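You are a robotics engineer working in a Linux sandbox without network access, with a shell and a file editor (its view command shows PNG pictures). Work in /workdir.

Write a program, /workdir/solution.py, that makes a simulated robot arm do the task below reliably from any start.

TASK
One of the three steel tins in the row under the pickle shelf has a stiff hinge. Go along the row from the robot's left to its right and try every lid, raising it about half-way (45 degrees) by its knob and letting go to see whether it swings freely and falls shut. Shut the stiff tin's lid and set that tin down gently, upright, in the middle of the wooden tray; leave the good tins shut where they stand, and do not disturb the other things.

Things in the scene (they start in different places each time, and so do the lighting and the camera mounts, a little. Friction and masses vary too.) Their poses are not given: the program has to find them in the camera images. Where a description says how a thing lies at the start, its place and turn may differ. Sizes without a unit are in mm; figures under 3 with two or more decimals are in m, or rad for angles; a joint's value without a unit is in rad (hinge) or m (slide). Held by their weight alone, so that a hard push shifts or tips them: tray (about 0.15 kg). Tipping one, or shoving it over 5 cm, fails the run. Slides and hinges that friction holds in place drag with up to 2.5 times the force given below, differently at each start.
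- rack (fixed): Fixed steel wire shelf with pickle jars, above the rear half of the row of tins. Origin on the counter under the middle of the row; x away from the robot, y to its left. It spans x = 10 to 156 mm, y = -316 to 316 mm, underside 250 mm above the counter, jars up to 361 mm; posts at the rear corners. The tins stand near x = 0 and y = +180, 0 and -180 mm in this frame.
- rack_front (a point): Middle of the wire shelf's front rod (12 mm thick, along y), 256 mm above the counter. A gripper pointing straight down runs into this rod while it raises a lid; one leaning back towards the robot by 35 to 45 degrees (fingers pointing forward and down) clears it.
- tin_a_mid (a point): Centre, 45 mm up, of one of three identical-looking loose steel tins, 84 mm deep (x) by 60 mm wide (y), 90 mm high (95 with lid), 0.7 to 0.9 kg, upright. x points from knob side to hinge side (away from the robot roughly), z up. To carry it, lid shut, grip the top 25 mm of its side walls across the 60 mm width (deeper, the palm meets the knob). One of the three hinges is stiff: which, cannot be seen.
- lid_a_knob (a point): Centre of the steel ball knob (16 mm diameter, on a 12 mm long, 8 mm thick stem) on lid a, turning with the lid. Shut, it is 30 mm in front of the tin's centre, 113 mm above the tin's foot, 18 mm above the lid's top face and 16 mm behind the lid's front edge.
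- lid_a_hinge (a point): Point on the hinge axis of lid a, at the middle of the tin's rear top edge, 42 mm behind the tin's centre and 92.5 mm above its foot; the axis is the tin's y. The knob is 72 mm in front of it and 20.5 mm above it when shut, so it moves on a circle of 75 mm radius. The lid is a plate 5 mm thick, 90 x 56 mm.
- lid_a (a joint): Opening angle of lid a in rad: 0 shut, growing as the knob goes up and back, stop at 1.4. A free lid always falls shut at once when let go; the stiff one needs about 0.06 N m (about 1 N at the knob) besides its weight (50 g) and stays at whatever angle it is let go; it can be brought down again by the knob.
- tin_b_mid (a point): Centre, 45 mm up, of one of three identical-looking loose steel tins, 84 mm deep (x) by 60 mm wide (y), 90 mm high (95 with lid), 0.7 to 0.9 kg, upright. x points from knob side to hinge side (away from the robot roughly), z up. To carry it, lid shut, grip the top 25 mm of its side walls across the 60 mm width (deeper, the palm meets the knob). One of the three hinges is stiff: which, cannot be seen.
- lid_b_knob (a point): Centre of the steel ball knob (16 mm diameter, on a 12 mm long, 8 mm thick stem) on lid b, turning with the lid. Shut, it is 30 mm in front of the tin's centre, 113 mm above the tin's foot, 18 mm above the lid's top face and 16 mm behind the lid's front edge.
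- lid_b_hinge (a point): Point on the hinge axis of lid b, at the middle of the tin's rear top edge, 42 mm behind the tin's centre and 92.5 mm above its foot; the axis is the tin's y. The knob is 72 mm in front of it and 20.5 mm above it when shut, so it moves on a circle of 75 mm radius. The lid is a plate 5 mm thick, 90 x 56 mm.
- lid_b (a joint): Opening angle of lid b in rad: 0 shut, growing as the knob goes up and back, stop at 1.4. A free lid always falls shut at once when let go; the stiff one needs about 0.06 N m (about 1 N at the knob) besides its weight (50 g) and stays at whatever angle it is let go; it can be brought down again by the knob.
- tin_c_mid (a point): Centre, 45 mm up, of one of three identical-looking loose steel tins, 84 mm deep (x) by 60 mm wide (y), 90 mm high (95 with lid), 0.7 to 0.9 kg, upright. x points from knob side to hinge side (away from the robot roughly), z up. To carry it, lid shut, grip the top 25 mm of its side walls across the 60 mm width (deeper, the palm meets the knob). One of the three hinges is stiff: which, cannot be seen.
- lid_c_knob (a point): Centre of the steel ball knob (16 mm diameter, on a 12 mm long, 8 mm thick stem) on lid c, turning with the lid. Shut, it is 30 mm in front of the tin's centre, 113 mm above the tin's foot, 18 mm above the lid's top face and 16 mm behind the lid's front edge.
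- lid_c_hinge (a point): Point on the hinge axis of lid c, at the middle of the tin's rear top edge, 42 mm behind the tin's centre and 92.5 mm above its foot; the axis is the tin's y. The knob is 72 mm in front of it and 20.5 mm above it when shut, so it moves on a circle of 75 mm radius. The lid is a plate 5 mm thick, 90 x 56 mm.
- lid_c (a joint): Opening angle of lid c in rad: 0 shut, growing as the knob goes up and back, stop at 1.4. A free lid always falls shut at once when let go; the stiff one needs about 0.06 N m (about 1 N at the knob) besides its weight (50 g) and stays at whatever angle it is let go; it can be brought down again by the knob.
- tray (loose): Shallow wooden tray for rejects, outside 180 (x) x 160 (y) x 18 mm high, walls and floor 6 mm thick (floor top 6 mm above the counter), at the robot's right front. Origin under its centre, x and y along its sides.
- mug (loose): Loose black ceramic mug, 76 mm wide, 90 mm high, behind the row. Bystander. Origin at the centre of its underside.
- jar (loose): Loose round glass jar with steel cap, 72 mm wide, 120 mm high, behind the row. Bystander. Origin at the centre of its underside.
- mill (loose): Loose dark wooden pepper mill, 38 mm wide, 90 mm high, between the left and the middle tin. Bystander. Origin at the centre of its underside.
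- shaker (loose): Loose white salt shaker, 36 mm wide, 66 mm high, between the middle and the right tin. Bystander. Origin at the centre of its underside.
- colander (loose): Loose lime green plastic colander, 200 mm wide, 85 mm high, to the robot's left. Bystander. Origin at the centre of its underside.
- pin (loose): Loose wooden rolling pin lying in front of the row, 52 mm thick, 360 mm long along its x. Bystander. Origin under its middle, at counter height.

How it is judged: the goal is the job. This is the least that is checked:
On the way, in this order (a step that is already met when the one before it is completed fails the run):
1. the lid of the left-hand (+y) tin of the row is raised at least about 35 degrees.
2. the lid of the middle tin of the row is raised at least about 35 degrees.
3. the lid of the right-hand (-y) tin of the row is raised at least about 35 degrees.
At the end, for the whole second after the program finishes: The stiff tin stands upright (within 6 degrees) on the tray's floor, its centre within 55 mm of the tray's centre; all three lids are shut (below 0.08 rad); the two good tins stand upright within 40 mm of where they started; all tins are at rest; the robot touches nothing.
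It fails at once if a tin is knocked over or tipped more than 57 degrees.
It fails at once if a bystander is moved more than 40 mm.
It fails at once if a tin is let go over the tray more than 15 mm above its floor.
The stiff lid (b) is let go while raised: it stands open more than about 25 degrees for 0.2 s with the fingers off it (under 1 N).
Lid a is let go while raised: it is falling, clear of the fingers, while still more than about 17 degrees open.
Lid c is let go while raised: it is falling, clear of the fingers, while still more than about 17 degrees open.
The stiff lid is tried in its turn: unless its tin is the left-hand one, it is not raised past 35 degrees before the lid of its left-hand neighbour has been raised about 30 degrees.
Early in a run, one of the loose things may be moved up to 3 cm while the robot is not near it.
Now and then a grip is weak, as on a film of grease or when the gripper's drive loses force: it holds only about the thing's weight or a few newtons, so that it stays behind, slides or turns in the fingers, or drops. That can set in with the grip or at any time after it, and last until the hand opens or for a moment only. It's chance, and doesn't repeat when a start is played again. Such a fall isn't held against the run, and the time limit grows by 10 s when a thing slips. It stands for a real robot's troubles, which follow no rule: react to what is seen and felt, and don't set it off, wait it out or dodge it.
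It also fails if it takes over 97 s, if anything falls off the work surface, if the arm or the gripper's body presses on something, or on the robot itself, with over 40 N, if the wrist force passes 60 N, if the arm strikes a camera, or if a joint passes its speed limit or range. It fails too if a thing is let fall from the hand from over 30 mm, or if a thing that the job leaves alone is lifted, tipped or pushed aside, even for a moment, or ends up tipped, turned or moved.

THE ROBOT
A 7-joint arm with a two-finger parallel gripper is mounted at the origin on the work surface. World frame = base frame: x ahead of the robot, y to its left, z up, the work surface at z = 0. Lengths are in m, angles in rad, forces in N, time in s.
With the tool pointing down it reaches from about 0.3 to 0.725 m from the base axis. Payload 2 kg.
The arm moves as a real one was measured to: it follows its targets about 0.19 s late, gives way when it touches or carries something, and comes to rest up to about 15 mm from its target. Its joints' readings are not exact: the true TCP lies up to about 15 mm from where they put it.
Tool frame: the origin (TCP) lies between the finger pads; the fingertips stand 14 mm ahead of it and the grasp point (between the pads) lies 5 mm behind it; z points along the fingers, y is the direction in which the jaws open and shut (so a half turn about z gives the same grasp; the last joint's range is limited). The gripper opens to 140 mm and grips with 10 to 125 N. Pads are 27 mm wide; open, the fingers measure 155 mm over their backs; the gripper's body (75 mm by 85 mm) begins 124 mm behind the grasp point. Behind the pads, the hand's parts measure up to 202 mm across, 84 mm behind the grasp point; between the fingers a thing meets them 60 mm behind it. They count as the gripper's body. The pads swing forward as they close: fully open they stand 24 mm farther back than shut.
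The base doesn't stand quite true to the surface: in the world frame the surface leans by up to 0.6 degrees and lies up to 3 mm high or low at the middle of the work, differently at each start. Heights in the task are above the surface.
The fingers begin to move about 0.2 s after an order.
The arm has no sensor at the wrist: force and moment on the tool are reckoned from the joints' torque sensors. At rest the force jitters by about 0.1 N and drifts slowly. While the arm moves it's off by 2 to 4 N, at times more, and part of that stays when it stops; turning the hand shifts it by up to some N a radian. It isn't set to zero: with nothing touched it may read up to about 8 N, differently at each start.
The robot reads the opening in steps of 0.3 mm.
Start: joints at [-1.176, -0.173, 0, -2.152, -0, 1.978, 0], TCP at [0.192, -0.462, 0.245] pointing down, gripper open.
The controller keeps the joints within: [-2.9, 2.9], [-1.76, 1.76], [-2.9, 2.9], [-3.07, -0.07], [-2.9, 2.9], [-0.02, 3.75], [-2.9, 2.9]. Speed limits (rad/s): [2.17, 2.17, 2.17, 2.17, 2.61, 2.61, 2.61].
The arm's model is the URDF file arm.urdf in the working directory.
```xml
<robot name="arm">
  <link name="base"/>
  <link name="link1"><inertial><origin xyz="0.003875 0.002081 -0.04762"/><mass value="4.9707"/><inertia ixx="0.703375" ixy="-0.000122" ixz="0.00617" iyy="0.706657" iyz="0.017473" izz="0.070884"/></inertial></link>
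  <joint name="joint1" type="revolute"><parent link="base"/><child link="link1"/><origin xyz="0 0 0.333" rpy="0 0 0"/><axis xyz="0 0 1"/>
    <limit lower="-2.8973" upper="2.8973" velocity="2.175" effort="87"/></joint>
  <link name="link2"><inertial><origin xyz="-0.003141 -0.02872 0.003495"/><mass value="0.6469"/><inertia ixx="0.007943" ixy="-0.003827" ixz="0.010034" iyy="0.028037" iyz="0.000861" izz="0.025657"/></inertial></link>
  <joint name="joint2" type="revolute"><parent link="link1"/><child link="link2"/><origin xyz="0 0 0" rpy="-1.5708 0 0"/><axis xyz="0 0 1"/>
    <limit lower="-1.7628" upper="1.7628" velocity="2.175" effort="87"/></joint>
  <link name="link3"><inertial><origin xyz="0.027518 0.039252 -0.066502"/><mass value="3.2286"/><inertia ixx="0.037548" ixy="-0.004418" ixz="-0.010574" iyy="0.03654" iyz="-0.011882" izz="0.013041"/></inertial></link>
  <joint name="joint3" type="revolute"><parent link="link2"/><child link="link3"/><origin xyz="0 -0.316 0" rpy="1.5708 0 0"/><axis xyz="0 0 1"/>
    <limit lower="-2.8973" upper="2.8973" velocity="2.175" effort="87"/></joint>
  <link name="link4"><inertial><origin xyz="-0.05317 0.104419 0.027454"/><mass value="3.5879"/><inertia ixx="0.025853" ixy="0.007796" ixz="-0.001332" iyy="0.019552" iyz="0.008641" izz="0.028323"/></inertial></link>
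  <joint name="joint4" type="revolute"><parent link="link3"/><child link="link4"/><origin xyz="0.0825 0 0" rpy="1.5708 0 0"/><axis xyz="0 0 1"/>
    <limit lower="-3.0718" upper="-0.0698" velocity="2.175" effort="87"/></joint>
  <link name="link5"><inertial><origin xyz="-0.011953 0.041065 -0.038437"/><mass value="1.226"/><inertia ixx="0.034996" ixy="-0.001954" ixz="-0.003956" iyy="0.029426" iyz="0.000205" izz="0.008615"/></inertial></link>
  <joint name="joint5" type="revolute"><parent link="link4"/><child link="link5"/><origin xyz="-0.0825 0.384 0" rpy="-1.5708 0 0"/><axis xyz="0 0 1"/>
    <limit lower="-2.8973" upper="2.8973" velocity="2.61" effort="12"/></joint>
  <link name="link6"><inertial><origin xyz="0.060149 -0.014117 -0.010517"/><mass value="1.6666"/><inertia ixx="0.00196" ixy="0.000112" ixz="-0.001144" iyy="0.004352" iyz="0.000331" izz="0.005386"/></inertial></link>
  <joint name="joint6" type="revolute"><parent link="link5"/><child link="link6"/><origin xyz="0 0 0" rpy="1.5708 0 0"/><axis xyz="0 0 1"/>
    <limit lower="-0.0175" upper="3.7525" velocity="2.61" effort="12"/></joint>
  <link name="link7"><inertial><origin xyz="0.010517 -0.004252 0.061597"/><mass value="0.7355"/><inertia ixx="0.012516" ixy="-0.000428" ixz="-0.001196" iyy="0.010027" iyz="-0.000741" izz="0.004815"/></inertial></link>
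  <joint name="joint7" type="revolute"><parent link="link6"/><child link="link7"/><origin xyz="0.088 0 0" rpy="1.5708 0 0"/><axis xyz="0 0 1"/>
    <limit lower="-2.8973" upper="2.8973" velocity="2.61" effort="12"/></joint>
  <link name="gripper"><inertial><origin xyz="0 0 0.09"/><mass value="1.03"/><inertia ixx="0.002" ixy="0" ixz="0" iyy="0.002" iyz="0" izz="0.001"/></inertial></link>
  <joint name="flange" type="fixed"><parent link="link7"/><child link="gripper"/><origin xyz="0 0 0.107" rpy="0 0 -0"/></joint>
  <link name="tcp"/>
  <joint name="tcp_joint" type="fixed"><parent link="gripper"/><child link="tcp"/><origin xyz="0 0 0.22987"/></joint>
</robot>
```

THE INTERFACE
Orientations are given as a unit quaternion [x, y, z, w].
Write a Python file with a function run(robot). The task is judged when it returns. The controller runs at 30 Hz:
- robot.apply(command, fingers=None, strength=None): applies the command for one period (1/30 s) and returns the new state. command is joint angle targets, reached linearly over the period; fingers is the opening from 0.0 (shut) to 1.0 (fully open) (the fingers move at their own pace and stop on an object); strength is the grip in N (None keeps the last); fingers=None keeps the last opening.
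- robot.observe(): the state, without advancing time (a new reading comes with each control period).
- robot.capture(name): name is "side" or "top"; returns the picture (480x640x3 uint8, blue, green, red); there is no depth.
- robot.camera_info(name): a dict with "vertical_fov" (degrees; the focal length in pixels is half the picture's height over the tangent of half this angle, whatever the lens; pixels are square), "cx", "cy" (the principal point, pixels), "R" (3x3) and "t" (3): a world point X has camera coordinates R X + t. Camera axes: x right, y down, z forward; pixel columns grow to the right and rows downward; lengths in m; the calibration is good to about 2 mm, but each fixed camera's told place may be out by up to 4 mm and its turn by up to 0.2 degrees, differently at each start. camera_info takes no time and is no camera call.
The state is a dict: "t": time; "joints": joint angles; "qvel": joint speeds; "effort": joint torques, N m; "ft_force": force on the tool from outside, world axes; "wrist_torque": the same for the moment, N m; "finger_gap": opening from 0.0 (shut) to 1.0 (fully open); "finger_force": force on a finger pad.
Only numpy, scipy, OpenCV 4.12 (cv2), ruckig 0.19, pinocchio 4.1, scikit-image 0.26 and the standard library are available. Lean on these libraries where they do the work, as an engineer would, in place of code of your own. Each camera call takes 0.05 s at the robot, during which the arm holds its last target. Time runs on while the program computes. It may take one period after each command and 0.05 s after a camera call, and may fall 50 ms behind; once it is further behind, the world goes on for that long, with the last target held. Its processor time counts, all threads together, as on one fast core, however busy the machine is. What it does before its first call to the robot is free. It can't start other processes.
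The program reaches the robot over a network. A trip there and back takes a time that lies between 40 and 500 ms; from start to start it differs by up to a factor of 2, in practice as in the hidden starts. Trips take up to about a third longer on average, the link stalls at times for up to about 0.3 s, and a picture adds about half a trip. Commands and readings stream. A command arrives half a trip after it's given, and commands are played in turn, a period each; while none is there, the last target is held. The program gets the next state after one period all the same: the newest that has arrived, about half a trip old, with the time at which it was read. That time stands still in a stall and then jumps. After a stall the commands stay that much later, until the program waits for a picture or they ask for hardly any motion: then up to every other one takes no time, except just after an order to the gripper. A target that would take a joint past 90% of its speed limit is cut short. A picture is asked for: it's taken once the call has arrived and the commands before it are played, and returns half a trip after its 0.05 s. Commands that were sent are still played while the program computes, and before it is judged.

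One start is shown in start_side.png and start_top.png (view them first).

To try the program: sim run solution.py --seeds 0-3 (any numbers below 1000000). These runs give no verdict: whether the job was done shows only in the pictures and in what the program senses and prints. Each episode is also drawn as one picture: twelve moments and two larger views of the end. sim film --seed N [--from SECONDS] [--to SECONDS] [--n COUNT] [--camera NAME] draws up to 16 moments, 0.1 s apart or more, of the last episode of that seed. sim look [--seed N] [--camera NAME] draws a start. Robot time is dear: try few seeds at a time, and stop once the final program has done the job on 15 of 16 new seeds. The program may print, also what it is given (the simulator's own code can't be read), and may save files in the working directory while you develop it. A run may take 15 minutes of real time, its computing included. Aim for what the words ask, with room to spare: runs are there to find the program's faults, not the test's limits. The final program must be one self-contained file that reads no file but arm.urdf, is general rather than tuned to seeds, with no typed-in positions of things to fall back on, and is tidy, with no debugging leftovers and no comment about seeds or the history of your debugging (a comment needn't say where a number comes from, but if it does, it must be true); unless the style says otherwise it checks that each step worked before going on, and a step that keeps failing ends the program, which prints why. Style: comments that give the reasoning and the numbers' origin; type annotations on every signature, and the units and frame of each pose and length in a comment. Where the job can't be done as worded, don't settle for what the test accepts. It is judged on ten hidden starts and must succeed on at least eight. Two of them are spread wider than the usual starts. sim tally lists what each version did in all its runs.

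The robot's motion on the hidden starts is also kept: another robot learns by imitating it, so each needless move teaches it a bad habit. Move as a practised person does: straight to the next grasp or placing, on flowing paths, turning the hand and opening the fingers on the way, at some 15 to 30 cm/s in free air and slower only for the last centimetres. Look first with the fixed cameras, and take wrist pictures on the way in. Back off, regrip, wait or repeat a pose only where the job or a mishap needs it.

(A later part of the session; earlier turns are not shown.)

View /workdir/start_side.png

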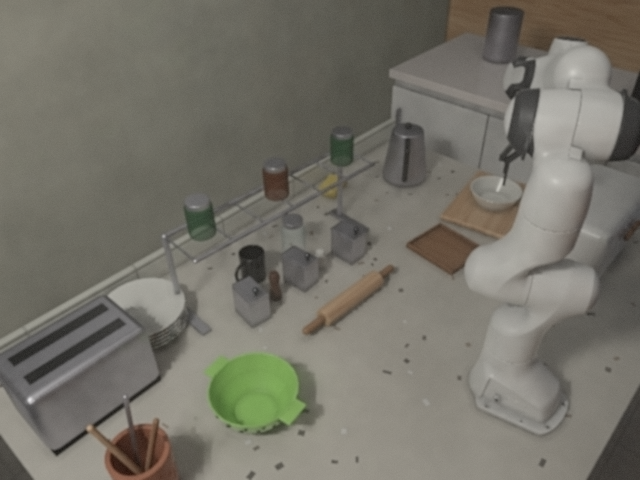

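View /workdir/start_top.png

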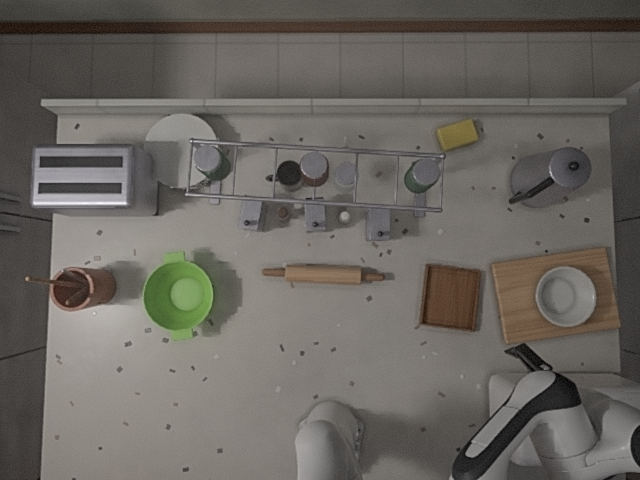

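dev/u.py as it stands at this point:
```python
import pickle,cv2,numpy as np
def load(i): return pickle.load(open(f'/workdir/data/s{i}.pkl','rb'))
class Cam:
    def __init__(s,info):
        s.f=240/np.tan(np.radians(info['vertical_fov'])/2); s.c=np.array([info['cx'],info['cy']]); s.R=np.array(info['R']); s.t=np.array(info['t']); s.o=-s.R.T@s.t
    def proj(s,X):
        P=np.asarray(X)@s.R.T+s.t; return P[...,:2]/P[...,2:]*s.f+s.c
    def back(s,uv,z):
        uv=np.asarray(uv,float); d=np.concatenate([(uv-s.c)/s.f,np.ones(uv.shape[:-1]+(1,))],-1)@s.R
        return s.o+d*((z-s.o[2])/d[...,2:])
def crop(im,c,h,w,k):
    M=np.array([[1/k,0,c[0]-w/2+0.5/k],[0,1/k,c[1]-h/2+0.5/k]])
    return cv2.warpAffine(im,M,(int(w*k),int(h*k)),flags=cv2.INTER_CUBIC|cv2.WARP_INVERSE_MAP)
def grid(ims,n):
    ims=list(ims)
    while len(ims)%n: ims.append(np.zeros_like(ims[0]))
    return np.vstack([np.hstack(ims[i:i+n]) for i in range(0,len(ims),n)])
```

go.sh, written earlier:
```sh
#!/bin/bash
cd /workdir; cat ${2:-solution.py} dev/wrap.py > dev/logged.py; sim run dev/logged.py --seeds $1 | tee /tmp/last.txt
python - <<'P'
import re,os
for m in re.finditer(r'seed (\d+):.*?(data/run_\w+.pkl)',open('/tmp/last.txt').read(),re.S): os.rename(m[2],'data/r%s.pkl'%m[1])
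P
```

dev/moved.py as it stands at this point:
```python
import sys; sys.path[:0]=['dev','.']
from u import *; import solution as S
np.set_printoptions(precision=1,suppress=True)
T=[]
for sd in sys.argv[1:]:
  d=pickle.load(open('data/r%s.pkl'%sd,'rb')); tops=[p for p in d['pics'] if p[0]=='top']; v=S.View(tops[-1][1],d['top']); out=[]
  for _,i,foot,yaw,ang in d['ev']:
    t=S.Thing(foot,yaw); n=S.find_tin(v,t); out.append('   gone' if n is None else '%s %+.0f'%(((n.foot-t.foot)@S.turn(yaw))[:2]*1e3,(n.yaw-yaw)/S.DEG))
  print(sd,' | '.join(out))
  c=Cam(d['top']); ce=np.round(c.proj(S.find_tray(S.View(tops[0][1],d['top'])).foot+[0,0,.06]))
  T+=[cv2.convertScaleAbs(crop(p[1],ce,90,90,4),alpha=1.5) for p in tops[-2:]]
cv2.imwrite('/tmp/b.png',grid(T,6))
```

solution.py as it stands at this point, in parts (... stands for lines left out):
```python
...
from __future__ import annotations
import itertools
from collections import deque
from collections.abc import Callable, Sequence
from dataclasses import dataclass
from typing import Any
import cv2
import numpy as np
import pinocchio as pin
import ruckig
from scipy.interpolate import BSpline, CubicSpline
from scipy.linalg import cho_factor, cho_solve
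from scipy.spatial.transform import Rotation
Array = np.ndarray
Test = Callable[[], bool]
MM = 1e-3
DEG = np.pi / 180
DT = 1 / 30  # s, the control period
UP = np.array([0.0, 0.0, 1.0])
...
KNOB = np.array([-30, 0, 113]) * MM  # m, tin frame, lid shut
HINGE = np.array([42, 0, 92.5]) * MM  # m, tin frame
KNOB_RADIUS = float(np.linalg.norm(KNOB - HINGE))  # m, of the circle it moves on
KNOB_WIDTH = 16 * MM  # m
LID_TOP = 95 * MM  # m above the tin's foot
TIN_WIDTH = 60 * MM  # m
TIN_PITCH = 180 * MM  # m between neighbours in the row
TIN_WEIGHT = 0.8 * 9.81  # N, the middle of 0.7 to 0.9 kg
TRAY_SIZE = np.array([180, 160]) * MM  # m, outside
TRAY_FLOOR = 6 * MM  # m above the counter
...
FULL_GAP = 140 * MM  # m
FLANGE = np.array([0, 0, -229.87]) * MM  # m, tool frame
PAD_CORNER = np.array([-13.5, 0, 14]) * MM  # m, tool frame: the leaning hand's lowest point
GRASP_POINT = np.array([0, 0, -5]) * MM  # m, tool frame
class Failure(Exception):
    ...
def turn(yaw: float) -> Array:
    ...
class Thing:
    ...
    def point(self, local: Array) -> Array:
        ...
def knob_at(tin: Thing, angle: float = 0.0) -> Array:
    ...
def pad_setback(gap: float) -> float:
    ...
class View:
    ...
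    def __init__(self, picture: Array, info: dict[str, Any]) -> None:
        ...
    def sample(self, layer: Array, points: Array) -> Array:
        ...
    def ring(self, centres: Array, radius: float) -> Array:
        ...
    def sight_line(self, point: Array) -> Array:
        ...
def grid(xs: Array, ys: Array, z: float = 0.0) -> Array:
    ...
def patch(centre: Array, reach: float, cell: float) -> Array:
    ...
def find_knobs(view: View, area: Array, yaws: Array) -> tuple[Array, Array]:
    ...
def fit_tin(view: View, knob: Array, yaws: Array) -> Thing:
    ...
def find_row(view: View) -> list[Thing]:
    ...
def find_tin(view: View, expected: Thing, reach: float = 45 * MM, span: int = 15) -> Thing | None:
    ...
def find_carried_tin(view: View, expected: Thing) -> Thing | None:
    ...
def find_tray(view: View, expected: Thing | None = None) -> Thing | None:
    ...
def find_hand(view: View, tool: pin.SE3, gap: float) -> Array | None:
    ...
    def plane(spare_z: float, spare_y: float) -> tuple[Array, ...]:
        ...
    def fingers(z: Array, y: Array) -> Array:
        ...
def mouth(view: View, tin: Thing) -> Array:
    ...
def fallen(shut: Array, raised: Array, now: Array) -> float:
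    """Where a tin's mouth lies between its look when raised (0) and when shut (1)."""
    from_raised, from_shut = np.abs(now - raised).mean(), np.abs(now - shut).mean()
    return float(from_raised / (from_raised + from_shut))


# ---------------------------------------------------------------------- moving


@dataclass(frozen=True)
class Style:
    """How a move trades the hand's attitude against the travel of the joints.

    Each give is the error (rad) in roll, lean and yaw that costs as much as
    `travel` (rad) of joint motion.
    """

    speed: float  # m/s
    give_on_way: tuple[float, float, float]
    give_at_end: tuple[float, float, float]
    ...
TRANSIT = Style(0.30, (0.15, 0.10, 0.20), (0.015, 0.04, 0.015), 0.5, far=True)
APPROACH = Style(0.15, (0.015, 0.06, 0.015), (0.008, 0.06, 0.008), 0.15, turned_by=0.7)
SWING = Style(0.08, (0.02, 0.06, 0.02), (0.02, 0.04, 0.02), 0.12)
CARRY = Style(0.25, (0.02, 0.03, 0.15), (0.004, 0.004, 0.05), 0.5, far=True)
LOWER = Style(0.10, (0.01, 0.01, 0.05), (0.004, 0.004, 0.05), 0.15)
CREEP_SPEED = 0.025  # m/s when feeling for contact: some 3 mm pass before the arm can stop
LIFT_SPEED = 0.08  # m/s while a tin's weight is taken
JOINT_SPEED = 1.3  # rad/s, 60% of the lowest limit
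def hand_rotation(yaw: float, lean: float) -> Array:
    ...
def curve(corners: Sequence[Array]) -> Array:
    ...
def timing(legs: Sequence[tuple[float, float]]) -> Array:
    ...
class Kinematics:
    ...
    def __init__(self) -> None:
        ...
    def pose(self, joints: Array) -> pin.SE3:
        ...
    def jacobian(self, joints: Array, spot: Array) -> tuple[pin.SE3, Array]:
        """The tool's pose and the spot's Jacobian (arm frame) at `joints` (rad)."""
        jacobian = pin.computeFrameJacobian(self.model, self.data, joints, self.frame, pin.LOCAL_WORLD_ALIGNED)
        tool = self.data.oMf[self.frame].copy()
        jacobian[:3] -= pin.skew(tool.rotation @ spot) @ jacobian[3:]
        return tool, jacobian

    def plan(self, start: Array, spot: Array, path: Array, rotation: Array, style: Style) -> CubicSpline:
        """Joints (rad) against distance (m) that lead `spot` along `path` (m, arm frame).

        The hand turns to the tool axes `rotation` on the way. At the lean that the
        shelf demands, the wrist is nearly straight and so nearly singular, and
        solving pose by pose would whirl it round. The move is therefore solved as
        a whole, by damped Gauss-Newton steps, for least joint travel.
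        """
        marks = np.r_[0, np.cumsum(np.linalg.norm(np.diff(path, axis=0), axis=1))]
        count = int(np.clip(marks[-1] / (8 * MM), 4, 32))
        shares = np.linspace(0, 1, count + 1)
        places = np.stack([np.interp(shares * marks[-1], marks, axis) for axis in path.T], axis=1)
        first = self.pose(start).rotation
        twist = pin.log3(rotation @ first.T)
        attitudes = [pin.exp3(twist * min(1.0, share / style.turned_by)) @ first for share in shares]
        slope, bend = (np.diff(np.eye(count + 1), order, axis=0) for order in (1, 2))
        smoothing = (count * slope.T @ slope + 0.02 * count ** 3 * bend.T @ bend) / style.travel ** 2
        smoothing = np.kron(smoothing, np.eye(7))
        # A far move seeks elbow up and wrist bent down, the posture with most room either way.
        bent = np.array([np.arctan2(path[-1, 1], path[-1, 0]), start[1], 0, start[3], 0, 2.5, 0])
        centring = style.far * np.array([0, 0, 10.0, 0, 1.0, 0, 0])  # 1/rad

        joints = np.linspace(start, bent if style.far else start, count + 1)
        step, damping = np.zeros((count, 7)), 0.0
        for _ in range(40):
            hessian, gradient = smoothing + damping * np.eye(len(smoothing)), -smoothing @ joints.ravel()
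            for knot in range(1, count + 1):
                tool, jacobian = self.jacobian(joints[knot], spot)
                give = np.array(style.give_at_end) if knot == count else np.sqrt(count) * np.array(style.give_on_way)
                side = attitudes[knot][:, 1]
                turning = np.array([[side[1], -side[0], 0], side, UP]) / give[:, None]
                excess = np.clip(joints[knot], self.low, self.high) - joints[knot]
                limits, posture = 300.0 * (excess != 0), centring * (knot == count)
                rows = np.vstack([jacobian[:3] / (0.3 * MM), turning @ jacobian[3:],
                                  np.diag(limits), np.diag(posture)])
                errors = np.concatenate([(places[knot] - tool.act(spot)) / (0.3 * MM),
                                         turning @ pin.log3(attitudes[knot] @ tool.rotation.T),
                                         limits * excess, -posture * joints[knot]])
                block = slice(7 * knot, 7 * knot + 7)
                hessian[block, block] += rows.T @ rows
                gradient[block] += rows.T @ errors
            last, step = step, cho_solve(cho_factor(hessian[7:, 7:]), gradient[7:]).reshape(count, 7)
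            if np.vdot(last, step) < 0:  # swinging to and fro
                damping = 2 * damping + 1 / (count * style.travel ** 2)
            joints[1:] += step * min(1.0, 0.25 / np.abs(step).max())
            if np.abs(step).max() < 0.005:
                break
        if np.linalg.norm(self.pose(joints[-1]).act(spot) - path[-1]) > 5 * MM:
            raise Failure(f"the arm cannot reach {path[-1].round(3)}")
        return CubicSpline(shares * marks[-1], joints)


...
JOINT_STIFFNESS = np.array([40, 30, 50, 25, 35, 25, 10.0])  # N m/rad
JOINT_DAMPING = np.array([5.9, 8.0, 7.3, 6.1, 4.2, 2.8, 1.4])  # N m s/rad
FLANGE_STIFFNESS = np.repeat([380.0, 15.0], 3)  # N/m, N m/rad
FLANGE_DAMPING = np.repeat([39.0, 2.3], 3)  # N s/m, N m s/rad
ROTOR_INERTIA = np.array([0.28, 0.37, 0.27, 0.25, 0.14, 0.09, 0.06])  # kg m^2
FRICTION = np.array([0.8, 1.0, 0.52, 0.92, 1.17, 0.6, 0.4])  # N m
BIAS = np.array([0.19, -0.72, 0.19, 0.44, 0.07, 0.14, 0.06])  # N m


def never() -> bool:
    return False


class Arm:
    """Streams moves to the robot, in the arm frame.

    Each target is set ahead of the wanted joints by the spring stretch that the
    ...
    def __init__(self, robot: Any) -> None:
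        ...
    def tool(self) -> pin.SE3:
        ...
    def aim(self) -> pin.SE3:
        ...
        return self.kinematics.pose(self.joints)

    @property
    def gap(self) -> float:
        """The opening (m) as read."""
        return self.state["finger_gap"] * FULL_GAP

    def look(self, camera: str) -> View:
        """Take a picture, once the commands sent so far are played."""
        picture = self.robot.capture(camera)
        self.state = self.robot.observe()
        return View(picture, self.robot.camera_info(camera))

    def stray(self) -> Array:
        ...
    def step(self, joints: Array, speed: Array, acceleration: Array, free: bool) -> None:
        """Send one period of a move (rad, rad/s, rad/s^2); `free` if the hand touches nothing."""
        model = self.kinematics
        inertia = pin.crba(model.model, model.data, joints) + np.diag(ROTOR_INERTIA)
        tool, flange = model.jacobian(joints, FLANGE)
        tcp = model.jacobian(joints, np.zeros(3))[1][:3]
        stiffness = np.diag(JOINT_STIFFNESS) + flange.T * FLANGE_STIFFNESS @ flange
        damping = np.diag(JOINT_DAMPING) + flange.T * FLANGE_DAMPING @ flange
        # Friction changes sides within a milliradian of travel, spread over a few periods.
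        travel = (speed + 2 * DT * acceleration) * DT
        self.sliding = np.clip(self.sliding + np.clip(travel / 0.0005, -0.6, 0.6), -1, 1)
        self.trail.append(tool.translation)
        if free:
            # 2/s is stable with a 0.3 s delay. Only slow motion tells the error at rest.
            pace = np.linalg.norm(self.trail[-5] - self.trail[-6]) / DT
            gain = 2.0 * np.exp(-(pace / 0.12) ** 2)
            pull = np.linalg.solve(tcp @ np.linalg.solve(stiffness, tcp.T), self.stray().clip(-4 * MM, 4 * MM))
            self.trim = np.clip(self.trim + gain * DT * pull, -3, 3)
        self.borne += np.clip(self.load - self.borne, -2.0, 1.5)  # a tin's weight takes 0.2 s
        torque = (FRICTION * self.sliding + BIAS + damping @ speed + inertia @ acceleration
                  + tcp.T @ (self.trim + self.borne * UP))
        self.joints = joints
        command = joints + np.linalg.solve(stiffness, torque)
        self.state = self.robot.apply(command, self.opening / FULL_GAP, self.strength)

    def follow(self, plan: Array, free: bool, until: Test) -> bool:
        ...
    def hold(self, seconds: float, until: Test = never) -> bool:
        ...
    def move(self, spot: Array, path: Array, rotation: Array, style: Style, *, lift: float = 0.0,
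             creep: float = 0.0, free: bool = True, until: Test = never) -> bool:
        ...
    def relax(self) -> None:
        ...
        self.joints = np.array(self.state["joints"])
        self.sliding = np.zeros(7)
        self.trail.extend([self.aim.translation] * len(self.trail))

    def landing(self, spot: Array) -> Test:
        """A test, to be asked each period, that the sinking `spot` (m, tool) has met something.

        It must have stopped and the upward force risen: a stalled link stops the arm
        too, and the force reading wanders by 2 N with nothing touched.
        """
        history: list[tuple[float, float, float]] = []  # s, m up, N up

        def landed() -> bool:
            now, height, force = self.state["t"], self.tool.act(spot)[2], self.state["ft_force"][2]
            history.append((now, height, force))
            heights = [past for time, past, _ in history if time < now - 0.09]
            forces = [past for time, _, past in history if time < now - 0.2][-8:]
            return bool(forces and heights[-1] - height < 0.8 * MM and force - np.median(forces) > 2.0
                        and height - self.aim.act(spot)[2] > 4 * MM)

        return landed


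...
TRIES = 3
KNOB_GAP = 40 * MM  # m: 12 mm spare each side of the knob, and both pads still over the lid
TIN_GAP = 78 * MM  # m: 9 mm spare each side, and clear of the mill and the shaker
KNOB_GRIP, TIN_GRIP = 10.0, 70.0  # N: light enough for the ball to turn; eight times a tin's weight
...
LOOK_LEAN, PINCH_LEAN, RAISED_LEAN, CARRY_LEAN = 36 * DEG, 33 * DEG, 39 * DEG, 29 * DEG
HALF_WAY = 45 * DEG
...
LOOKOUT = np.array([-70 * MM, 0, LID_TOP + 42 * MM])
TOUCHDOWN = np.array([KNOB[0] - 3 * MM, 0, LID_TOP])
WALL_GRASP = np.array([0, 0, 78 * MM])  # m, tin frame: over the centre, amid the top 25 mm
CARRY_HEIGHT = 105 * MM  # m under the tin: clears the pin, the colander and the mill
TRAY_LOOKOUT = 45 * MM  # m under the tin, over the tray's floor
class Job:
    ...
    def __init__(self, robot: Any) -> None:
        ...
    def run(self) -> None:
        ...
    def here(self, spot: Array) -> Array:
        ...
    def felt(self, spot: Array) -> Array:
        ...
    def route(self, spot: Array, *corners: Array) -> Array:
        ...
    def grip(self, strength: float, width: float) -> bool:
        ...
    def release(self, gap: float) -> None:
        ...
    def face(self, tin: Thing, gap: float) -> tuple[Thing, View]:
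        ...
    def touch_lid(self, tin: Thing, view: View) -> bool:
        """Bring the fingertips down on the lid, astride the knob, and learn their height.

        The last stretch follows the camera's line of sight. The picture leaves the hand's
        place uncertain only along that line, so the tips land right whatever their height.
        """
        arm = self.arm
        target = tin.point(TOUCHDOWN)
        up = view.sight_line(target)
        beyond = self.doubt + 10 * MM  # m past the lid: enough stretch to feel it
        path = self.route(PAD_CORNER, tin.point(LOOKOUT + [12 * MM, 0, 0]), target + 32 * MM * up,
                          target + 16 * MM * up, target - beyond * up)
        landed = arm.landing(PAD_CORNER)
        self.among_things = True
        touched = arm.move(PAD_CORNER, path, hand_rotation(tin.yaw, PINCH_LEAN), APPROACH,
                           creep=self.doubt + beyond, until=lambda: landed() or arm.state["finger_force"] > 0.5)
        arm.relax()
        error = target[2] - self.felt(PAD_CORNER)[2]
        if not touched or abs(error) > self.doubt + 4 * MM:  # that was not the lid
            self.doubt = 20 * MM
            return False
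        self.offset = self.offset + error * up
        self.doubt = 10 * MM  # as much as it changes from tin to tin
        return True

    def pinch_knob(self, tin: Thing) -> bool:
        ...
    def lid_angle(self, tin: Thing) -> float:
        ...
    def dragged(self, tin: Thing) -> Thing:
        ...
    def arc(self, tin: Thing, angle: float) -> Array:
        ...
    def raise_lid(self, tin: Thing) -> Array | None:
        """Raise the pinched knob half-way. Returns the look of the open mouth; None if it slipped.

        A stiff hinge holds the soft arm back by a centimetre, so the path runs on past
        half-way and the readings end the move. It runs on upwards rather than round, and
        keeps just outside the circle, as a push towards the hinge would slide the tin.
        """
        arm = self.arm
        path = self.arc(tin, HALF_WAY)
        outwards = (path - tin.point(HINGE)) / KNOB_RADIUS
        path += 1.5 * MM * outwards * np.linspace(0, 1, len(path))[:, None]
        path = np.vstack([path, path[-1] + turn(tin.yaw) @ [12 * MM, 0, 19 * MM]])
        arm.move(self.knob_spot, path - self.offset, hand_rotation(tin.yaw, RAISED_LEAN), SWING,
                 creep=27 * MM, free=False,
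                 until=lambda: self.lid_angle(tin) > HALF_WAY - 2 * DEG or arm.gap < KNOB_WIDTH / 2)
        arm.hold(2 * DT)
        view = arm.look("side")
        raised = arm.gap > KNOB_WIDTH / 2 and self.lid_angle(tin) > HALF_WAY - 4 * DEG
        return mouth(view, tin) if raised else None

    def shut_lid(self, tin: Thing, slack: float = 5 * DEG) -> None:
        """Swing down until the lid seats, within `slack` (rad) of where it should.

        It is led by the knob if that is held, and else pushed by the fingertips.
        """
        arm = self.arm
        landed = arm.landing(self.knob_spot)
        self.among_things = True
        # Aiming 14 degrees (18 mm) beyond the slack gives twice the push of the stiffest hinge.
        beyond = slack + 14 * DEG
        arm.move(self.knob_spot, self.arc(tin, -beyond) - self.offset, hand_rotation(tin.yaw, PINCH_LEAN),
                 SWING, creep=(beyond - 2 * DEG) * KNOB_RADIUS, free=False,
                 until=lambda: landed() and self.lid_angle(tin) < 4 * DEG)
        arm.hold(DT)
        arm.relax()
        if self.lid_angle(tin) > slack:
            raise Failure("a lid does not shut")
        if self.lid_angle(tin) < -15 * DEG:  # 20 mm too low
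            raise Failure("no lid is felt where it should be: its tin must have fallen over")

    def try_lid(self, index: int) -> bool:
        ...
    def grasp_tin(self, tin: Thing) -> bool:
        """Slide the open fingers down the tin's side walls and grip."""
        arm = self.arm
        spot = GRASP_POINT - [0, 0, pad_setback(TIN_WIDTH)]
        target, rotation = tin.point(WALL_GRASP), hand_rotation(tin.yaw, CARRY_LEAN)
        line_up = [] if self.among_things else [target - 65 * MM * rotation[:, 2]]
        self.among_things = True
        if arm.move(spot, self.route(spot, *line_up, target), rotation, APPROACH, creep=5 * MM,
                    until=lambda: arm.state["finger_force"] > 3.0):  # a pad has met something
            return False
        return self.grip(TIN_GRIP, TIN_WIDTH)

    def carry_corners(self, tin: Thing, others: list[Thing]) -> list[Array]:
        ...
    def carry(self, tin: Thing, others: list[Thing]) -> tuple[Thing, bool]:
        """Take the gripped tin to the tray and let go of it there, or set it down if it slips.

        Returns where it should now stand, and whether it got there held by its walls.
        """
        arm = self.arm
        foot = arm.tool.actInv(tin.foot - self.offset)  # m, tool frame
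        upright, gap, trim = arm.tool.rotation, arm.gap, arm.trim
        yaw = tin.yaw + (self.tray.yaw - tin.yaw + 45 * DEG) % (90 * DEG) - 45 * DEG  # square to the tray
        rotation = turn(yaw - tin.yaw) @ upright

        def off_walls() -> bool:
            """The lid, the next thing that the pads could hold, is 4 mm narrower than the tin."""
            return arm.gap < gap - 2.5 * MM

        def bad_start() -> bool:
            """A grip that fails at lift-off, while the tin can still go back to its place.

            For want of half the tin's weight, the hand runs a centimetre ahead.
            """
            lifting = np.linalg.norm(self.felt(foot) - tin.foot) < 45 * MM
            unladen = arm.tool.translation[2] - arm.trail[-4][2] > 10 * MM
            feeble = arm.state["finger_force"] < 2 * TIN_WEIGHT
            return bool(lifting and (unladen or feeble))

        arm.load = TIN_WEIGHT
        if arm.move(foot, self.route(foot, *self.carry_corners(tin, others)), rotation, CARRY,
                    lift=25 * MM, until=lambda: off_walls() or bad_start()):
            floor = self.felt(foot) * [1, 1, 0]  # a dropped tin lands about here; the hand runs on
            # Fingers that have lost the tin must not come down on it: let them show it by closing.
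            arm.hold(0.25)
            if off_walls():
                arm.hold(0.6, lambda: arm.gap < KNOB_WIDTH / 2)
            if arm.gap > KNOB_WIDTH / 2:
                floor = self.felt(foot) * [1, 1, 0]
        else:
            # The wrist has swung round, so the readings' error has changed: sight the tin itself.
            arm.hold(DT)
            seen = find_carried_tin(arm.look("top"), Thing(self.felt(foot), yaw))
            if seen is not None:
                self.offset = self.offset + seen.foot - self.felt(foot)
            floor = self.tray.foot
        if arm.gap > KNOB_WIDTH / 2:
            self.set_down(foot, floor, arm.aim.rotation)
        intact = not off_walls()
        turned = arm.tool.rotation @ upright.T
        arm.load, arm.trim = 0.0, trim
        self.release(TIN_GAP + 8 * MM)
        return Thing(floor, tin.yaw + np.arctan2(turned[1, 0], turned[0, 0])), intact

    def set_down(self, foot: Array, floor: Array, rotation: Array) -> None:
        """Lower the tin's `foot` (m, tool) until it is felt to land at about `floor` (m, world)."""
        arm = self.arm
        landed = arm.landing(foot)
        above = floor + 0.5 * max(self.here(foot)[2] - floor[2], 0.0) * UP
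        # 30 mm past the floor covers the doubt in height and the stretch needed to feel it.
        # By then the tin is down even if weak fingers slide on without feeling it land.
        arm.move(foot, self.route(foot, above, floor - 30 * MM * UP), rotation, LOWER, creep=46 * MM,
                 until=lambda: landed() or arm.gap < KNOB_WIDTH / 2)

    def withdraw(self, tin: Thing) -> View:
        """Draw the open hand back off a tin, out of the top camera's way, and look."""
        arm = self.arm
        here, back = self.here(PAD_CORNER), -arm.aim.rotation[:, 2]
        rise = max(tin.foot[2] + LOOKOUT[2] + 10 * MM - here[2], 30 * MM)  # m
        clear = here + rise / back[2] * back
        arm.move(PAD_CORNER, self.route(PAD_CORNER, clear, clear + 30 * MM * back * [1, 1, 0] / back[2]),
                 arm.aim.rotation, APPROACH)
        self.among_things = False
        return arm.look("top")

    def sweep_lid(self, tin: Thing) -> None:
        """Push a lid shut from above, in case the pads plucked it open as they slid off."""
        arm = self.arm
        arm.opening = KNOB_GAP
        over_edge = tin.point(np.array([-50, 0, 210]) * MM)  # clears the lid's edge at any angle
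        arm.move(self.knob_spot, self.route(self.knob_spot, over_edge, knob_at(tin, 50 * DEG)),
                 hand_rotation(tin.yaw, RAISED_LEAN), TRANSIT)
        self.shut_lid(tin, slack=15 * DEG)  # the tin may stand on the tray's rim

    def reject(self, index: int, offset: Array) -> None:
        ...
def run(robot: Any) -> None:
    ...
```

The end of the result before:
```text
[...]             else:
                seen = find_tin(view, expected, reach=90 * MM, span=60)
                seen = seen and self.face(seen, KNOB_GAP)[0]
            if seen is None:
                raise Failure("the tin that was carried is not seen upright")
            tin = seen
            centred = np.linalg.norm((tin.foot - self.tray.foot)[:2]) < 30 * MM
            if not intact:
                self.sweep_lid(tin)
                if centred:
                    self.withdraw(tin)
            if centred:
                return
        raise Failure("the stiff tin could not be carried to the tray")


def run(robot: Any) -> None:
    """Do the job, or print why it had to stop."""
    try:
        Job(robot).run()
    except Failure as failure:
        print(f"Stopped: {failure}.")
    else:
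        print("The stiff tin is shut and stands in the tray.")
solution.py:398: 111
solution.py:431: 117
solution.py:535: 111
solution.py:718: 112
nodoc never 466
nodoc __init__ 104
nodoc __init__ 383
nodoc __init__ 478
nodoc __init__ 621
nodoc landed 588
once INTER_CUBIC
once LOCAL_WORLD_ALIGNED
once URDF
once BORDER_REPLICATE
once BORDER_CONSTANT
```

```bash
cd /workdir && python - <<'E'
s=open('solution.py').read()
def rep(a,b,n=1):
    global s
    assert s.count(a)==n,(a,s.count(a))
    s=s.replace(a,b)
rep('''            floor = self.felt(foot) * [1, 1, 0]  # a dropped tin lands about here; the hand runs on
            # Fingers that have lost the tin must not come down on it: let them show it by closing.
            arm.hold(0.25)
            if off_walls():
                arm.hold(0.6, lambda: arm.gap < KNOB_WIDTH / 2)
            if arm.gap > KNOB_WIDTH / 2:
                floor = self.felt(foot) * [1, 1, 0]
''','''            lost_at = self.felt(foot)  # m, world: a dropped tin lands here, while the hand runs on
            arm.hold(0.25)
            if off_walls():  # fingers that have lost the tin must not come down on it: see them close
                arm.hold(0.6, arm.empty)
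            floor = (lost_at if arm.empty() else self.felt(foot)) * [1, 1, 0]
''')
rep('''        if arm.gap > KNOB_WIDTH / 2:
            self.set_down(foot, floor, arm.aim.rotation)
''','''        if not arm.empty():
            self.set_down(foot, floor)
''')
rep("def set_down(self, foot: Array, floor: Array, rotation: Array) -> None:","def set_down(self, foot: Array, floor: Array) -> None:")
rep('''        arm.move(foot, self.route(foot, above, floor - 30 * MM * UP), rotation, LOWER, creep=46 * MM,
                 until=lambda: landed() or arm.gap < KNOB_WIDTH / 2)
''','''        arm.move(foot, self.route(foot, above, floor - 30 * MM * UP), arm.aim.rotation, LOWER,
                 creep=46 * MM, until=lambda: landed() or arm.empty())
''')
rep("HALF_WAY - 2 * DEG or arm.gap < KNOB_WIDTH / 2)","HALF_WAY - 2 * DEG or arm.empty())")
rep("raised = arm.gap > KNOB_WIDTH / 2 and self","raised = not arm.empty() and self")
rep('''    def look(self, camera: str) -> View:
''','''    def empty(self) -> bool:
        """Whether the fingers have closed on nothing."""
        return self.gap < KNOB_WIDTH / 2

    def look(self, camera: str) -> View:
''')
rep('''def never() -> bool:
''','''def never() -> bool:
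    """The test that lets a move run to its end."""
''')
rep("# Aiming 14 degrees (18 mm) beyond the slack gives twice the push of the stiffest hinge.",
    "# Aiming 14 degrees (18 mm) beyond the slack pushes with well over the stiffest hinge's 2.5 N.")
rep('''        jacobian = pin.computeFrameJacobian(self.model, self.data, joints, self.frame, pin.LOCAL_WORLD_ALIGNED)
''','''        jacobian = pin.computeFrameJacobian(self.model, self.data, joints, self.frame,
                                            pin.LOCAL_WORLD_ALIGNED)
''')
rep('''                give = np.array(style.give_at_end) if knot == count else np.sqrt(count) * np.array(style.give_on_way)
''','''                give = give_at_end if knot == count else give_on_way
''')
rep('''        joints = np.linspace(start, bent if style.far else start, count + 1)
''','''        give_on_way, give_at_end = np.sqrt(count) * np.array(style.give_on_way), np.array(style.give_at_end)

        joints = np.linspace(start, bent if style.far else start, count + 1)
''')
rep('''  # 1/rad

        give_on_way''','''  # 1/rad
        give_on_way''')
rep('''            pull = np.linalg.solve(tcp @ np.linalg.solve(stiffness, tcp.T), self.stray().clip(-4 * MM, 4 * MM))
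''','''            compliance = tcp @ np.linalg.solve(stiffness, tcp.T)  # m/N
            pull = np.linalg.solve(compliance, self.stray().clip(-4 * MM, 4 * MM))
''')
rep('''                           creep=self.doubt + beyond, until=lambda: landed() or arm.state["finger_force"] > 0.5)
''','''                           creep=self.doubt + beyond,
                           until=lambda: landed() or arm.state["finger_force"] > 0.5)
''')
rep('''        upright, gap, trim = arm.tool.rotation, arm.gap, arm.trim
''','''        upright, gap, trim = arm.tool.rotation, arm.gap, arm.trim  # as at the grip
''')
rep('''        yaw = tin.yaw + (self.tray.yaw - tin.yaw + 45 * DEG) % (90 * DEG) - 45 * DEG  # square to the tray
''','''        # The least turn that sets it square to the tray (rad, world).
        yaw = tin.yaw + (self.tray.yaw - tin.yaw + 45 * DEG) % (90 * DEG) - 45 * DEG
''')
rep('''        over_edge = tin.point(np.array([-50, 0, 210]) * MM)  # clears the lid's edge at any angle
''','''        over_edge = tin.point(np.array([-50, 0, 210]) * MM)  # m, world: above the lid at any angle
''')
rep('''        path = np.vstack([path, path[-1] + turn(tin.yaw) @ [12 * MM, 0, 19 * MM]])
''','''        path = np.vstack([path, path[-1] + turn(tin.yaw) @ [12 * MM, 0, 19 * MM]])  # m, world
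''')
rep('''        target = tin.point(TOUCHDOWN)
''','''        target = tin.point(TOUCHDOWN)  # m, world
''')
rep('''        spot = GRASP_POINT - [0, 0, pad_setback(TIN_WIDTH)]
        target, rotation = tin.point(WALL_GRASP), hand_rotation(tin.yaw, CARRY_LEAN)
''','''        spot = GRASP_POINT - [0, 0, pad_setback(TIN_WIDTH)]  # m, tool frame
        target, rotation = tin.point(WALL_GRASP), hand_rotation(tin.yaw, CARRY_LEAN)  # m and axes, world
''')
rep('''        clear = here + rise / back[2] * back
''','''        clear = here + rise / back[2] * back  # m, world
''')
open('solution.py','w').write(s)
E
awk 'length>110{print FILENAME":"FNR": "length}' solution.py; python -c "import solution"; grep -n -i "seed\|debug\|todo" solution.py; md5sum solution.py; dev/go.sh 200-203 | grep -v " tin (array(\[ *-\?0\.\| touch True\| pinch True\| hand \["
```

```text
d878dc11837054a4d4f02942a7cbcc3d  solution.py
seed 200: ran (35.26 s, 0.22 s of it while the program computed)
  peaks (forces smoothed over 0.04 s; joint_speed as a share of its limit): {'wrist_N': 10.19, 'joint_speed': 0.41}
  printed:
      0.3 row [[597.0, 262.0, -7], [577.0, 80.0, -4], [566.0, -93.0, -8]] tray [ 352. -326.] -6
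      7.8 raise True 46.8 [-1.  -2.2]
      8.4 fallen 0.11  ab 0.332 bc 0.042 ac 0.326
     10.3 shut 0.0
     15.7 raise True 45.9 [-3.1 -1.7]
     16.4 fallen 0.87  ab 0.381 bc 0.341 ac 0.049
     21.2 raise True 46.1 [-3.1 -0.5]
     21.9 fallen 0.85  ab 0.375 bc 0.324 ac 0.057
     24.0 tin (array([ 1.1, -0.6]), -5.0)
     26.1 grasp True 57.8 76.3
     30.3 carried [10.4 12.6]
     32.4 carry True [0. 0. 0.] [-2.8  8.3 -5.3]
     33.8 tin (array([ 4.5, -2.5]), np.float64(2.0))
    The stiff tin is shut and stands in the tray.
    data/run_b71cd6.pkl
seed 201: ran (34.86 s, 0.11 s of it while the program computed)
  peaks (forces smoothed over 0.04 s; joint_speed as a share of its limit): {'wrist_N': 8.2, 'joint_speed': 0.49}
  printed:
      0.3 row [[608.0, 254.0, 1], [615.0, 80.0, -1], [606.0, -111.0, 2]] tray [ 384. -326.] 12
      7.9 raise True 49.5 [-3.9 -1.7]
      8.6 fallen 0.78  ab 0.169 bc 0.138 ac 0.040
     10.6 touch False [-7.9  0.8 -3.2] [-25.9   2.3  41.3]
     15.7 raise True 47.3 [-4.5 -2.2]
     16.5 fallen 0.69  ab 0.107 bc 0.084 ac 0.038
     22.3 raise True 47.9 [-2.8  1.1]
     23.0 fallen 0.21  ab 0.116 bc 0.037 ac 0.134
     24.8 shut 0.3
     26.9 grasp True 57.8 75.9
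     29.8 carried [13.4  9. ]
     32.1 carry True [0. 0. 0.] [ 6.  19.6 -1.6]
     33.5 tin (array([ 4.5, -3.5]), np.float64(0.0))
    The stiff tin is shut and stands in the tray.
    data/run_5c7c83.pkl
seed 202: ran (34.13 s, 0.08 s of it while the program computed)
  peaks (forces smoothed over 0.04 s; joint_speed as a share of its limit): {'wrist_N': 8.32, 'joint_speed': 0.5}
  printed:
      0.2 row [[561.0, 244.0, 6], [566.0, 69.0, 6], [579.0, -116.0, 3]] tray [ 476. -274.] 6
      7.5 raise True 47.2 [-1. -2.]
      8.1 fallen 0.06  ab 0.581 bc 0.036 ac 0.585
      9.9 shut 0.3
     15.2 raise True 46.1 [-2.7 -1.1]
     15.8 fallen 0.89  ab 0.446 bc 0.402 ac 0.051
     21.0 raise True 45.1 [-2.   0.2]
     21.6 fallen 0.82  ab 0.265 bc 0.247 ac 0.054
     23.9 tin (array([2.7, 0.4]), -4.0)
     25.8 grasp True 57.8 75.1
     29.4 carried [ 8.3 17. ]
     31.4 carry True [0. 0. 0.] [-0.5 13.3 -2.6]
     32.8 tin (array([4.4, 0.5]), np.float64(2.0))
    The stiff tin is shut and stands in the tray.
    data/run_0f85ab.pkl
seed 203: ran (36.3 s, 0.17 s of it while the program computed)
  peaks (forces smoothed over 0.04 s; joint_speed as a share of its limit): {'wrist_N': 10.31, 'joint_speed': 0.5}
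  printed:
      0.3 row [[602.0, 248.0, -9], [599.0, 69.0, 3], [590.0, -112.0, -4]] tray [ 540. -370.] -6
      7.9 raise True 46.9 [-0.7 -2.1]
      8.6 fallen 0.09  ab 0.253 bc 0.026 ac 0.261
     10.5 shut -0.1
     16.1 raise True 46.0 [-2.8 -1.3]
     16.9 fallen 0.80  ab 0.324 bc 0.280 ac 0.068
     22.2 raise True 47.1 [-3.5  0.5]
     22.9 fallen 0.72  ab 0.202 bc 0.177 ac 0.067
     25.3 tin (array([ 1.1, -0.1]), -4.0)
     27.2 grasp True 57.8 76.0
     31.7 carried [11.6 14.2]
     33.5 carry True [0. 0. 0.] [ 0.5 17.2 -4.7]
     34.9 tin (array([3.1, 0.5]), np.float64(1.0))
    The stiff tin is shut and stands in the tray.
    data/run_554c9a.pkl
seed 200 drawn, picture: /workdir/pics/film_42_200.png
seed 201 drawn, picture: /workdir/pics/film_42_201.png
seed 202 drawn, picture: /workdir/pics/film_42_202.png
seed 203 drawn, picture: /workdir/pics/film_42_203.png
4 run
```

```bash
cd /workdir && sed -n '/seed 201: ran/,/run_/p' /tmp/last.txt; python - <<'E'
import sys; sys.path[:0]=['dev','.']
from u import *; import solution as S
np.set_printoptions(precision=1,suppress=True,linewidth=200)
d=pickle.load(open('data/r201.pkl','rb')); K=S.Kinematics()
for l in d['log']:
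    if 9.5<l['t']<11.4: print('%.2f'%l['t'],K.pose(np.array(l['joints'])).act(S.PAD_CORNER)*1e3,K.pose(l['ref']).act(S.PAD_CORNER)*1e3,'%.1f %.1f'%(l['finger_gap']*140,l['finger_force']),np.array(l['ft_force']))
E
```

```text
seed 201: ran (34.86 s, 0.11 s of it while the program computed)
  peaks (forces smoothed over 0.04 s; joint_speed as a share of its limit): {'wrist_N': 8.2, 'joint_speed': 0.49}
  printed:
      0.3 row [[608.0, 254.0, 1], [615.0, 80.0, -1], [606.0, -111.0, 2]] tray [ 384. -326.] 12
      4.0 tin (array([0., 0.]), 0.0)
      4.0 hand [-8.3 -1.8]
      5.5 touch True [-8.  -1.2 -3.2] [ 0.2 -0.   0. ]
      6.0 pinch True [-3.4 -0.1  1.8] 14.2 11.8
      7.9 raise True 49.5 [-3.9 -1.7]
      8.6 fallen 0.78  ab 0.169 bc 0.138 ac 0.040
     10.1 tin (array([0., 0.]), 0.0)
     10.1 hand [0.1 2. ]
     10.6 touch False [-7.9  0.8 -3.2] [-25.9   2.3  41.3]
     11.9 tin (array([0.5, 0.5]), 0.0)
     11.9 hand [1.5 0.3]
     13.7 touch True [-6.5  1.1 -2.5] [-0.1 -0.2  0. ]
     14.2 pinch True [-3.8 -0.4  3.2] 14.2 12.0
     15.7 raise True 47.3 [-4.5 -2.2]
     16.5 fallen 0.69  ab 0.107 bc 0.084 ac 0.038
     18.6 tin (array([0., 0.]), 0.0)
     18.6 hand [-0.9  9.4]
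     19.9 touch True [-7.4 10.6 -1.6] [0. 0. 0.]
     20.5 pinch True [-3.9 -0.4  1.3] 14.2 12.1
     22.3 raise True 47.9 [-2.8  1.1]
     23.0 fallen 0.21  ab 0.116 bc 0.037 ac 0.134
     24.8 shut 0.3
     26.9 grasp True 57.8 75.9
     29.8 carried [13.4  9. ]
     32.1 carry True [0. 0. 0.] [ 6.  19.6 -1.6]
     33.5 tin (array([ 4.5, -3.5]), np.float64(0.0))
    The stiff tin is shut and stands in the tray.
    data/run_5c7c83.pkl
9.53 [577.2 135.4 143.3] [563.  107.7 141.3] 39.9 0.0 [3.  1.6 1.3]
9.56 [574.1 127.8 142.9] [560.9 102.6 141.1] 39.9 0.0 [3.5 2.3 0.9]
9.59 [571.1 120.6 142.5] [559.1  98.1 140.9] 39.9 0.0 [2.  1.2 1.5]
9.62 [568.4 114.1 142.1] [557.5  94.3 140.7] 39.9 0.0 [2.7 0.9 1.9]
9.66 [565.9 108.3 141.8] [556.2  91.  140.6] 39.9 0.0 [2.8 0.5 1.2]
9.69 [563.6 103.1 141.4] [555.1  88.4 140.5] 39.9 0.0 [3.  0.3 0.8]
9.72 [561.6  98.6 141.1] [554.3  86.4 140.4] 39.9 0.0 [ 2.7  0.1 -1.1]
9.76 [559.8  94.8 140.9] [553.7  85.  140.3] 39.9 0.0 [ 2.2  0.6 -0.7]
9.79 [558.2  91.6 140.7] [553.4  84.1 140.3] 39.9 0.0 [ 0.8  0.6 -1.4]
9.82 [556.9  88.9 140.5] [553.1  83.5 140.2] 39.9 0.0 [ 1.5  1.2 -0.9]
9.86 [555.9  86.9 140.3] [553.   83.2 140.2] 39.9 0.0 [ 2.7  0.5 -1. ]
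9.89 [555.1  85.4 140.2] [553.   83.2 140.2] 39.9 0.0 [ 3.2  0.3 -1.1]
9.93 [554.5  84.5 140.2] [553.   83.2 140.2] 39.9 0.0 [ 3.4  0.2 -1.6]
9.96 [554.1  84.  140.1] [553.   83.2 140.2] 39.9 0.0 [ 3.7  0.2 -1.3]
10.18 [553.9  84.  140.2] [553.   83.2 140.2] 39.9 0.0 [ 4.3  0.5 -1.4]
10.21 [553.9  84.1 140.2] [553.1  83.1 140.2] 39.9 0.0 [ 4.2  0.4 -1.4]
10.24 [553.9  84.1 140.2] [553.5  83.1 140.2] 39.9 0.0 [ 4.2  0.4 -1.4]
10.28 [553.9  84.1 140.2] [554.2  82.9 140.2] 39.9 0.0 [ 4.2  0.4 -1.3]
10.31 [553.9  84.1 140.2] [555.3  82.7 140.2] 39.9 0.0 [ 4.1  0.5 -1.2]
10.34 [553.9  84.1 140.2] [556.9  82.4 140.1] 39.9 0.0 [ 4.   0.5 -1.3]
10.38 [554.1  84.1 140.2] [559.2  82.  139.9] 39.9 0.0 [ 3.5  0.6 -1.4]
10.41 [554.4  84.  140.2] [562.1  81.6 139.5] 39.9 0.0 [ 3.   0.5 -1.4]
10.44 [555.2  83.9 140.2] [565.4  81.1 138.8] 39.9 0.0 [ 2.1 -0.1 -1.4]
10.47 [556.4  83.7 140.2] [569.1  80.6 137.8] 39.9 0.0 [ 1.4  0.5 -0.8]
10.51 [558.3  83.4 140.1] [573.   80.2 136.4] 39.9 0.0 [ 1.4  0.6 -0.4]
10.54 [560.9  83.1 139.9] [576.9  79.9 134.7] 39.9 0.0 [1.  0.7 0.4]
10.57 [564.   82.6 139.5] [580.7  79.6 132.5] 39.9 0.0 [0.5 1.  1. ]
10.61 [567.6  82.1 138.8] [564.   82.6 139.5] 39.9 0.0 [0.6 0.6 1. ]
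10.64 [571.5  81.6 137.7] [563.9  82.6 139.6] 39.9 0.0 [1.2 1.2 0.8]
10.68 [575.5  81.1 136.2] [563.7  82.6 139.9] 39.9 0.0 [1.  0.4 1.8]
10.71 [579.5  80.7 134.4] [563.3  82.6 140.5] 39.9 0.0 [1.2 0.3 1.8]
10.74 [583.1  80.3 132. ] [562.6  82.6 141.4] 39.9 0.0 [2.5 1.2 2.5]
10.78 [585.8  80.1 129.3] [561.7  82.7 142.7] 39.9 0.0 [3.8 1.4 1.7]
10.81 [586.8  80.  126.7] [560.3  82.7 144.6] 39.9 0.0 [ 5.1  1.  -0.1]
10.84 [585.9  80.2 125. ] [558.5  82.8 147.1] 39.9 0.0 [ 4.5 -0.  -1.1]
10.88 [583.9  80.8 125. ] [556.4  82.8 150. ] 39.9 0.0 [ 5.1 -0.3 -2.2]
10.91 [580.9  82.  126.6] [553.9  82.9 153.5] 39.9 0.0 [ 5.2  0.4 -3.2]
10.94 [577.1  83.3 129.7] [550.9  83.  157.6] 39.9 0.0 [ 3.6  1.2 -3.1]
10.97 [572.8  84.4 134.1] [547.7  83.  162.1] 39.9 0.0 [ 2.3  0.2 -3.2]
11.01 [568.4  85.4 139.4] [544.2  83.1 166.9] 39.9 0.0 [ 2.5 -0.4 -2. ]
11.04 [563.8  86.1 145.6] [540.5  83.2 172.1] 39.9 0.0 [ 2.9  0.1 -1.3]
11.07 [559.1  86.6 152.2] [536.8  83.3 177.2] 39.9 0.0 [ 1.9  1.3 -1.3]
11.11 [554.5  86.9 159.3] [532.4  83.4 182.9] 39.9 0.0 [ 2.1  1.8 -1.5]
11.14 [549.8  87.1 166.5] [531.2  83.2 182.6] 39.9 0.0 [ 2.2  1.5 -1.4]
11.18 [545.2  87.  173.7] [534.6  82.8 175.5] 39.9 0.0 [ 2.9  1.  -2.7]
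11.21 [540.7  86.8 180.7] [537.4  82.6 170. ] 39.9 0.0 [ 3.4  0.3 -1.4]
11.24 [536.2  86.5 187. ] [540.   82.3 164.8] 39.9 0.0 [ 1.5 -0.1  0.8]
11.28 [532.4  86.2 191.9] [542.6  82.1 159.8] 39.9 0.0 [0.1 0.4 1.5]
11.31 [529.7  85.9 194.7] [544.9  81.9 155.4] 39.9 0.0 [-0.3  0.5  2. ]
11.34 [528.2  85.6 195.2] [546.9  81.7 151.6] 39.9 0.0 [-1.1 -0.1  1.5]
11.38 [528.1  85.2 193.7] [548.6  81.5 148.4] 39.9 0.0 [-1.1  1.5  2.1]
```

```bash
cd /workdir && python - <<'E'
s=open('solution.py').read()
def rep(a,b,n=1):
    global s
    assert s.count(a)==n,(a,s.count(a))
    s=s.replace(a,b)
rep('''        It must have stopped and the upward force risen: a stalled link stops the arm
        too, and the force reading wanders by 2 N with nothing touched.
''','''        It must have sunk, stopped short of its aim and felt the upward force rise. No sign
        will do alone: the arm also lags when it sets off or the link stalls, and the force
        reading wanders by 2 N with nothing touched.
''')
rep('''            return bool(forces and heights[-1] - height < 0.8 * MM and force - np.median(forces) > 2.0
                        and height - self.aim.act(spot)[2] > 4 * MM)
''','''            if not forces or max(heights) - height < 3 * MM:
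                return False
            stopped = heights[-1] - height < 0.8 * MM and height - self.aim.act(spot)[2] > 4 * MM
            return bool(stopped and force - np.median(forces) > 2.0)
''')
rep('''        # 30 mm past the floor covers the doubt in height and the stretch needed to feel it.
        # By then the tin is down even if weak fingers slide on without feeling it land.
        arm.move(foot, self.route(foot, above, floor - 30 * MM * UP), arm.aim.rotation, LOWER,
                 creep=46 * MM, until=lambda: landed() or arm.empty())
''','''        # 30 mm past the floor covers the doubt in height and the stretch needed to feel it, so
        # at the path's end the tin is down, felt or not. A landing felt too high is not trusted.
        arm.move(foot, self.route(foot, above, floor - 30 * MM * UP), arm.aim.rotation, LOWER, creep=46 * MM,
                 until=lambda: landed() and self.felt(foot)[2] < floor[2] + self.doubt or arm.empty())
''')
open('solution.py','w').write(s)
E
python - <<'E'
import sys; sys.path[:0]=['/workdir/dev','/workdir']
import os; os.chdir('/workdir')
from u import *; import solution as S
np.set_printoptions(precision=1,suppress=True,linewidth=200)
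K=S.Kinematics()
for sd in (1,3,4,5,6,9,79,103,97,71,200,201,202,203):
    d=pickle.load(open('data/r%d.pkl'%sd,'rb')); L=d['log']; idx=[i for i,l in enumerate(L) if l['load']>0]
    z=lambda l:K.pose(np.array(l['joints'])).translation[2]*1e3
    z0=z(L[idx[0]]); e=idx[-1]
    seg=L[d['pics'][-2][3]:e+1]; f=np.array([l['ft_force'][2] for l in seg])
    print(sd,'landed height vs lift-off -6: %.1f'%(z(L[e])-z0-6),' start height %.1f'%(z(seg[0])-z0-6), 'force in first 0.6 s',f[:18:2]-f[0])
E
```

```text
1 landed height vs lift-off -6: -0.1  start height 44.3 force in first 0.6 s [ 0.   0.   0.   0.8  1.4  0.8  0.3  0.1 -1.3]
3 landed height vs lift-off -6: 1.8  start height 43.9 force in first 0.6 s [ 0.   0.1  0.   0.3  1.2  0.4  0.2 -0.8 -0.4]
4 landed height vs lift-off -6: -0.2  start height 47.5 force in first 0.6 s [ 0.   0.1 -0.   0.7  1.7  2.4  3.   2.6  2.5]
5 landed height vs lift-off -6: -5.5  start height 46.2 force in first 0.6 s [ 0.   0.1 -0.2  0.7  1.1 -0.  -1.7 -0.5 -0.8]
6 landed height vs lift-off -6: -2.0  start height 47.9 force in first 0.6 s [ 0.  -0.2 -0.4 -0.3 -0.   1.3  0.2 -2.  -0.9]
9 landed height vs lift-off -6: 2.5  start height 47.1 force in first 0.6 s [ 0.   0.1 -0.   0.8  1.2  2.2  2.5  2.9  1.5]
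79 landed height vs lift-off -6: 1.9  start height 45.8 force in first 0.6 s [0.  0.  0.  0.4 1.  2.3 1.8 1.9 0.7]
103 landed height vs lift-off -6: 0.5  start height 44.8 force in first 0.6 s [ 0.   0.  -0.   0.2  0.9  1.1  1.5  2.2  1.7]
97 landed height vs lift-off -6: 2.2  start height 43.8 force in first 0.6 s [ 0.  -0.   0.3  0.3  1.2  1.   1.4  1.2  1.3]
71 landed height vs lift-off -6: -1.2  start height 46.1 force in first 0.6 s [ 0.  -0.2 -0.3  0.2  0.7  0.6  0.4  0.3 -0.6]
200 landed height vs lift-off -6: -1.8  start height 44.6 force in first 0.6 s [ 0.  -0.1 -0.2  0.5  0.9  1.7  1.3  0.6  0.5]
201 landed height vs lift-off -6: -4.9  start height 48.0 force in first 0.6 s [ 0.   0.1  0.1  0.4  1.1  1.   0.9 -0.2 -0.2]
202 landed height vs lift-off -6: -0.5  start height 48.4 force in first 0.6 s [ 0.  -0.1  0.   1.3  1.7  1.6  1.1  1.   0. ]
203 landed height vs lift-off -6: 4.9  start height 43.6 force in first 0.6 s [ 0.  -0.3 -0.3 -0.   1.3  0.5  1.1  0.5 -0.3]
```

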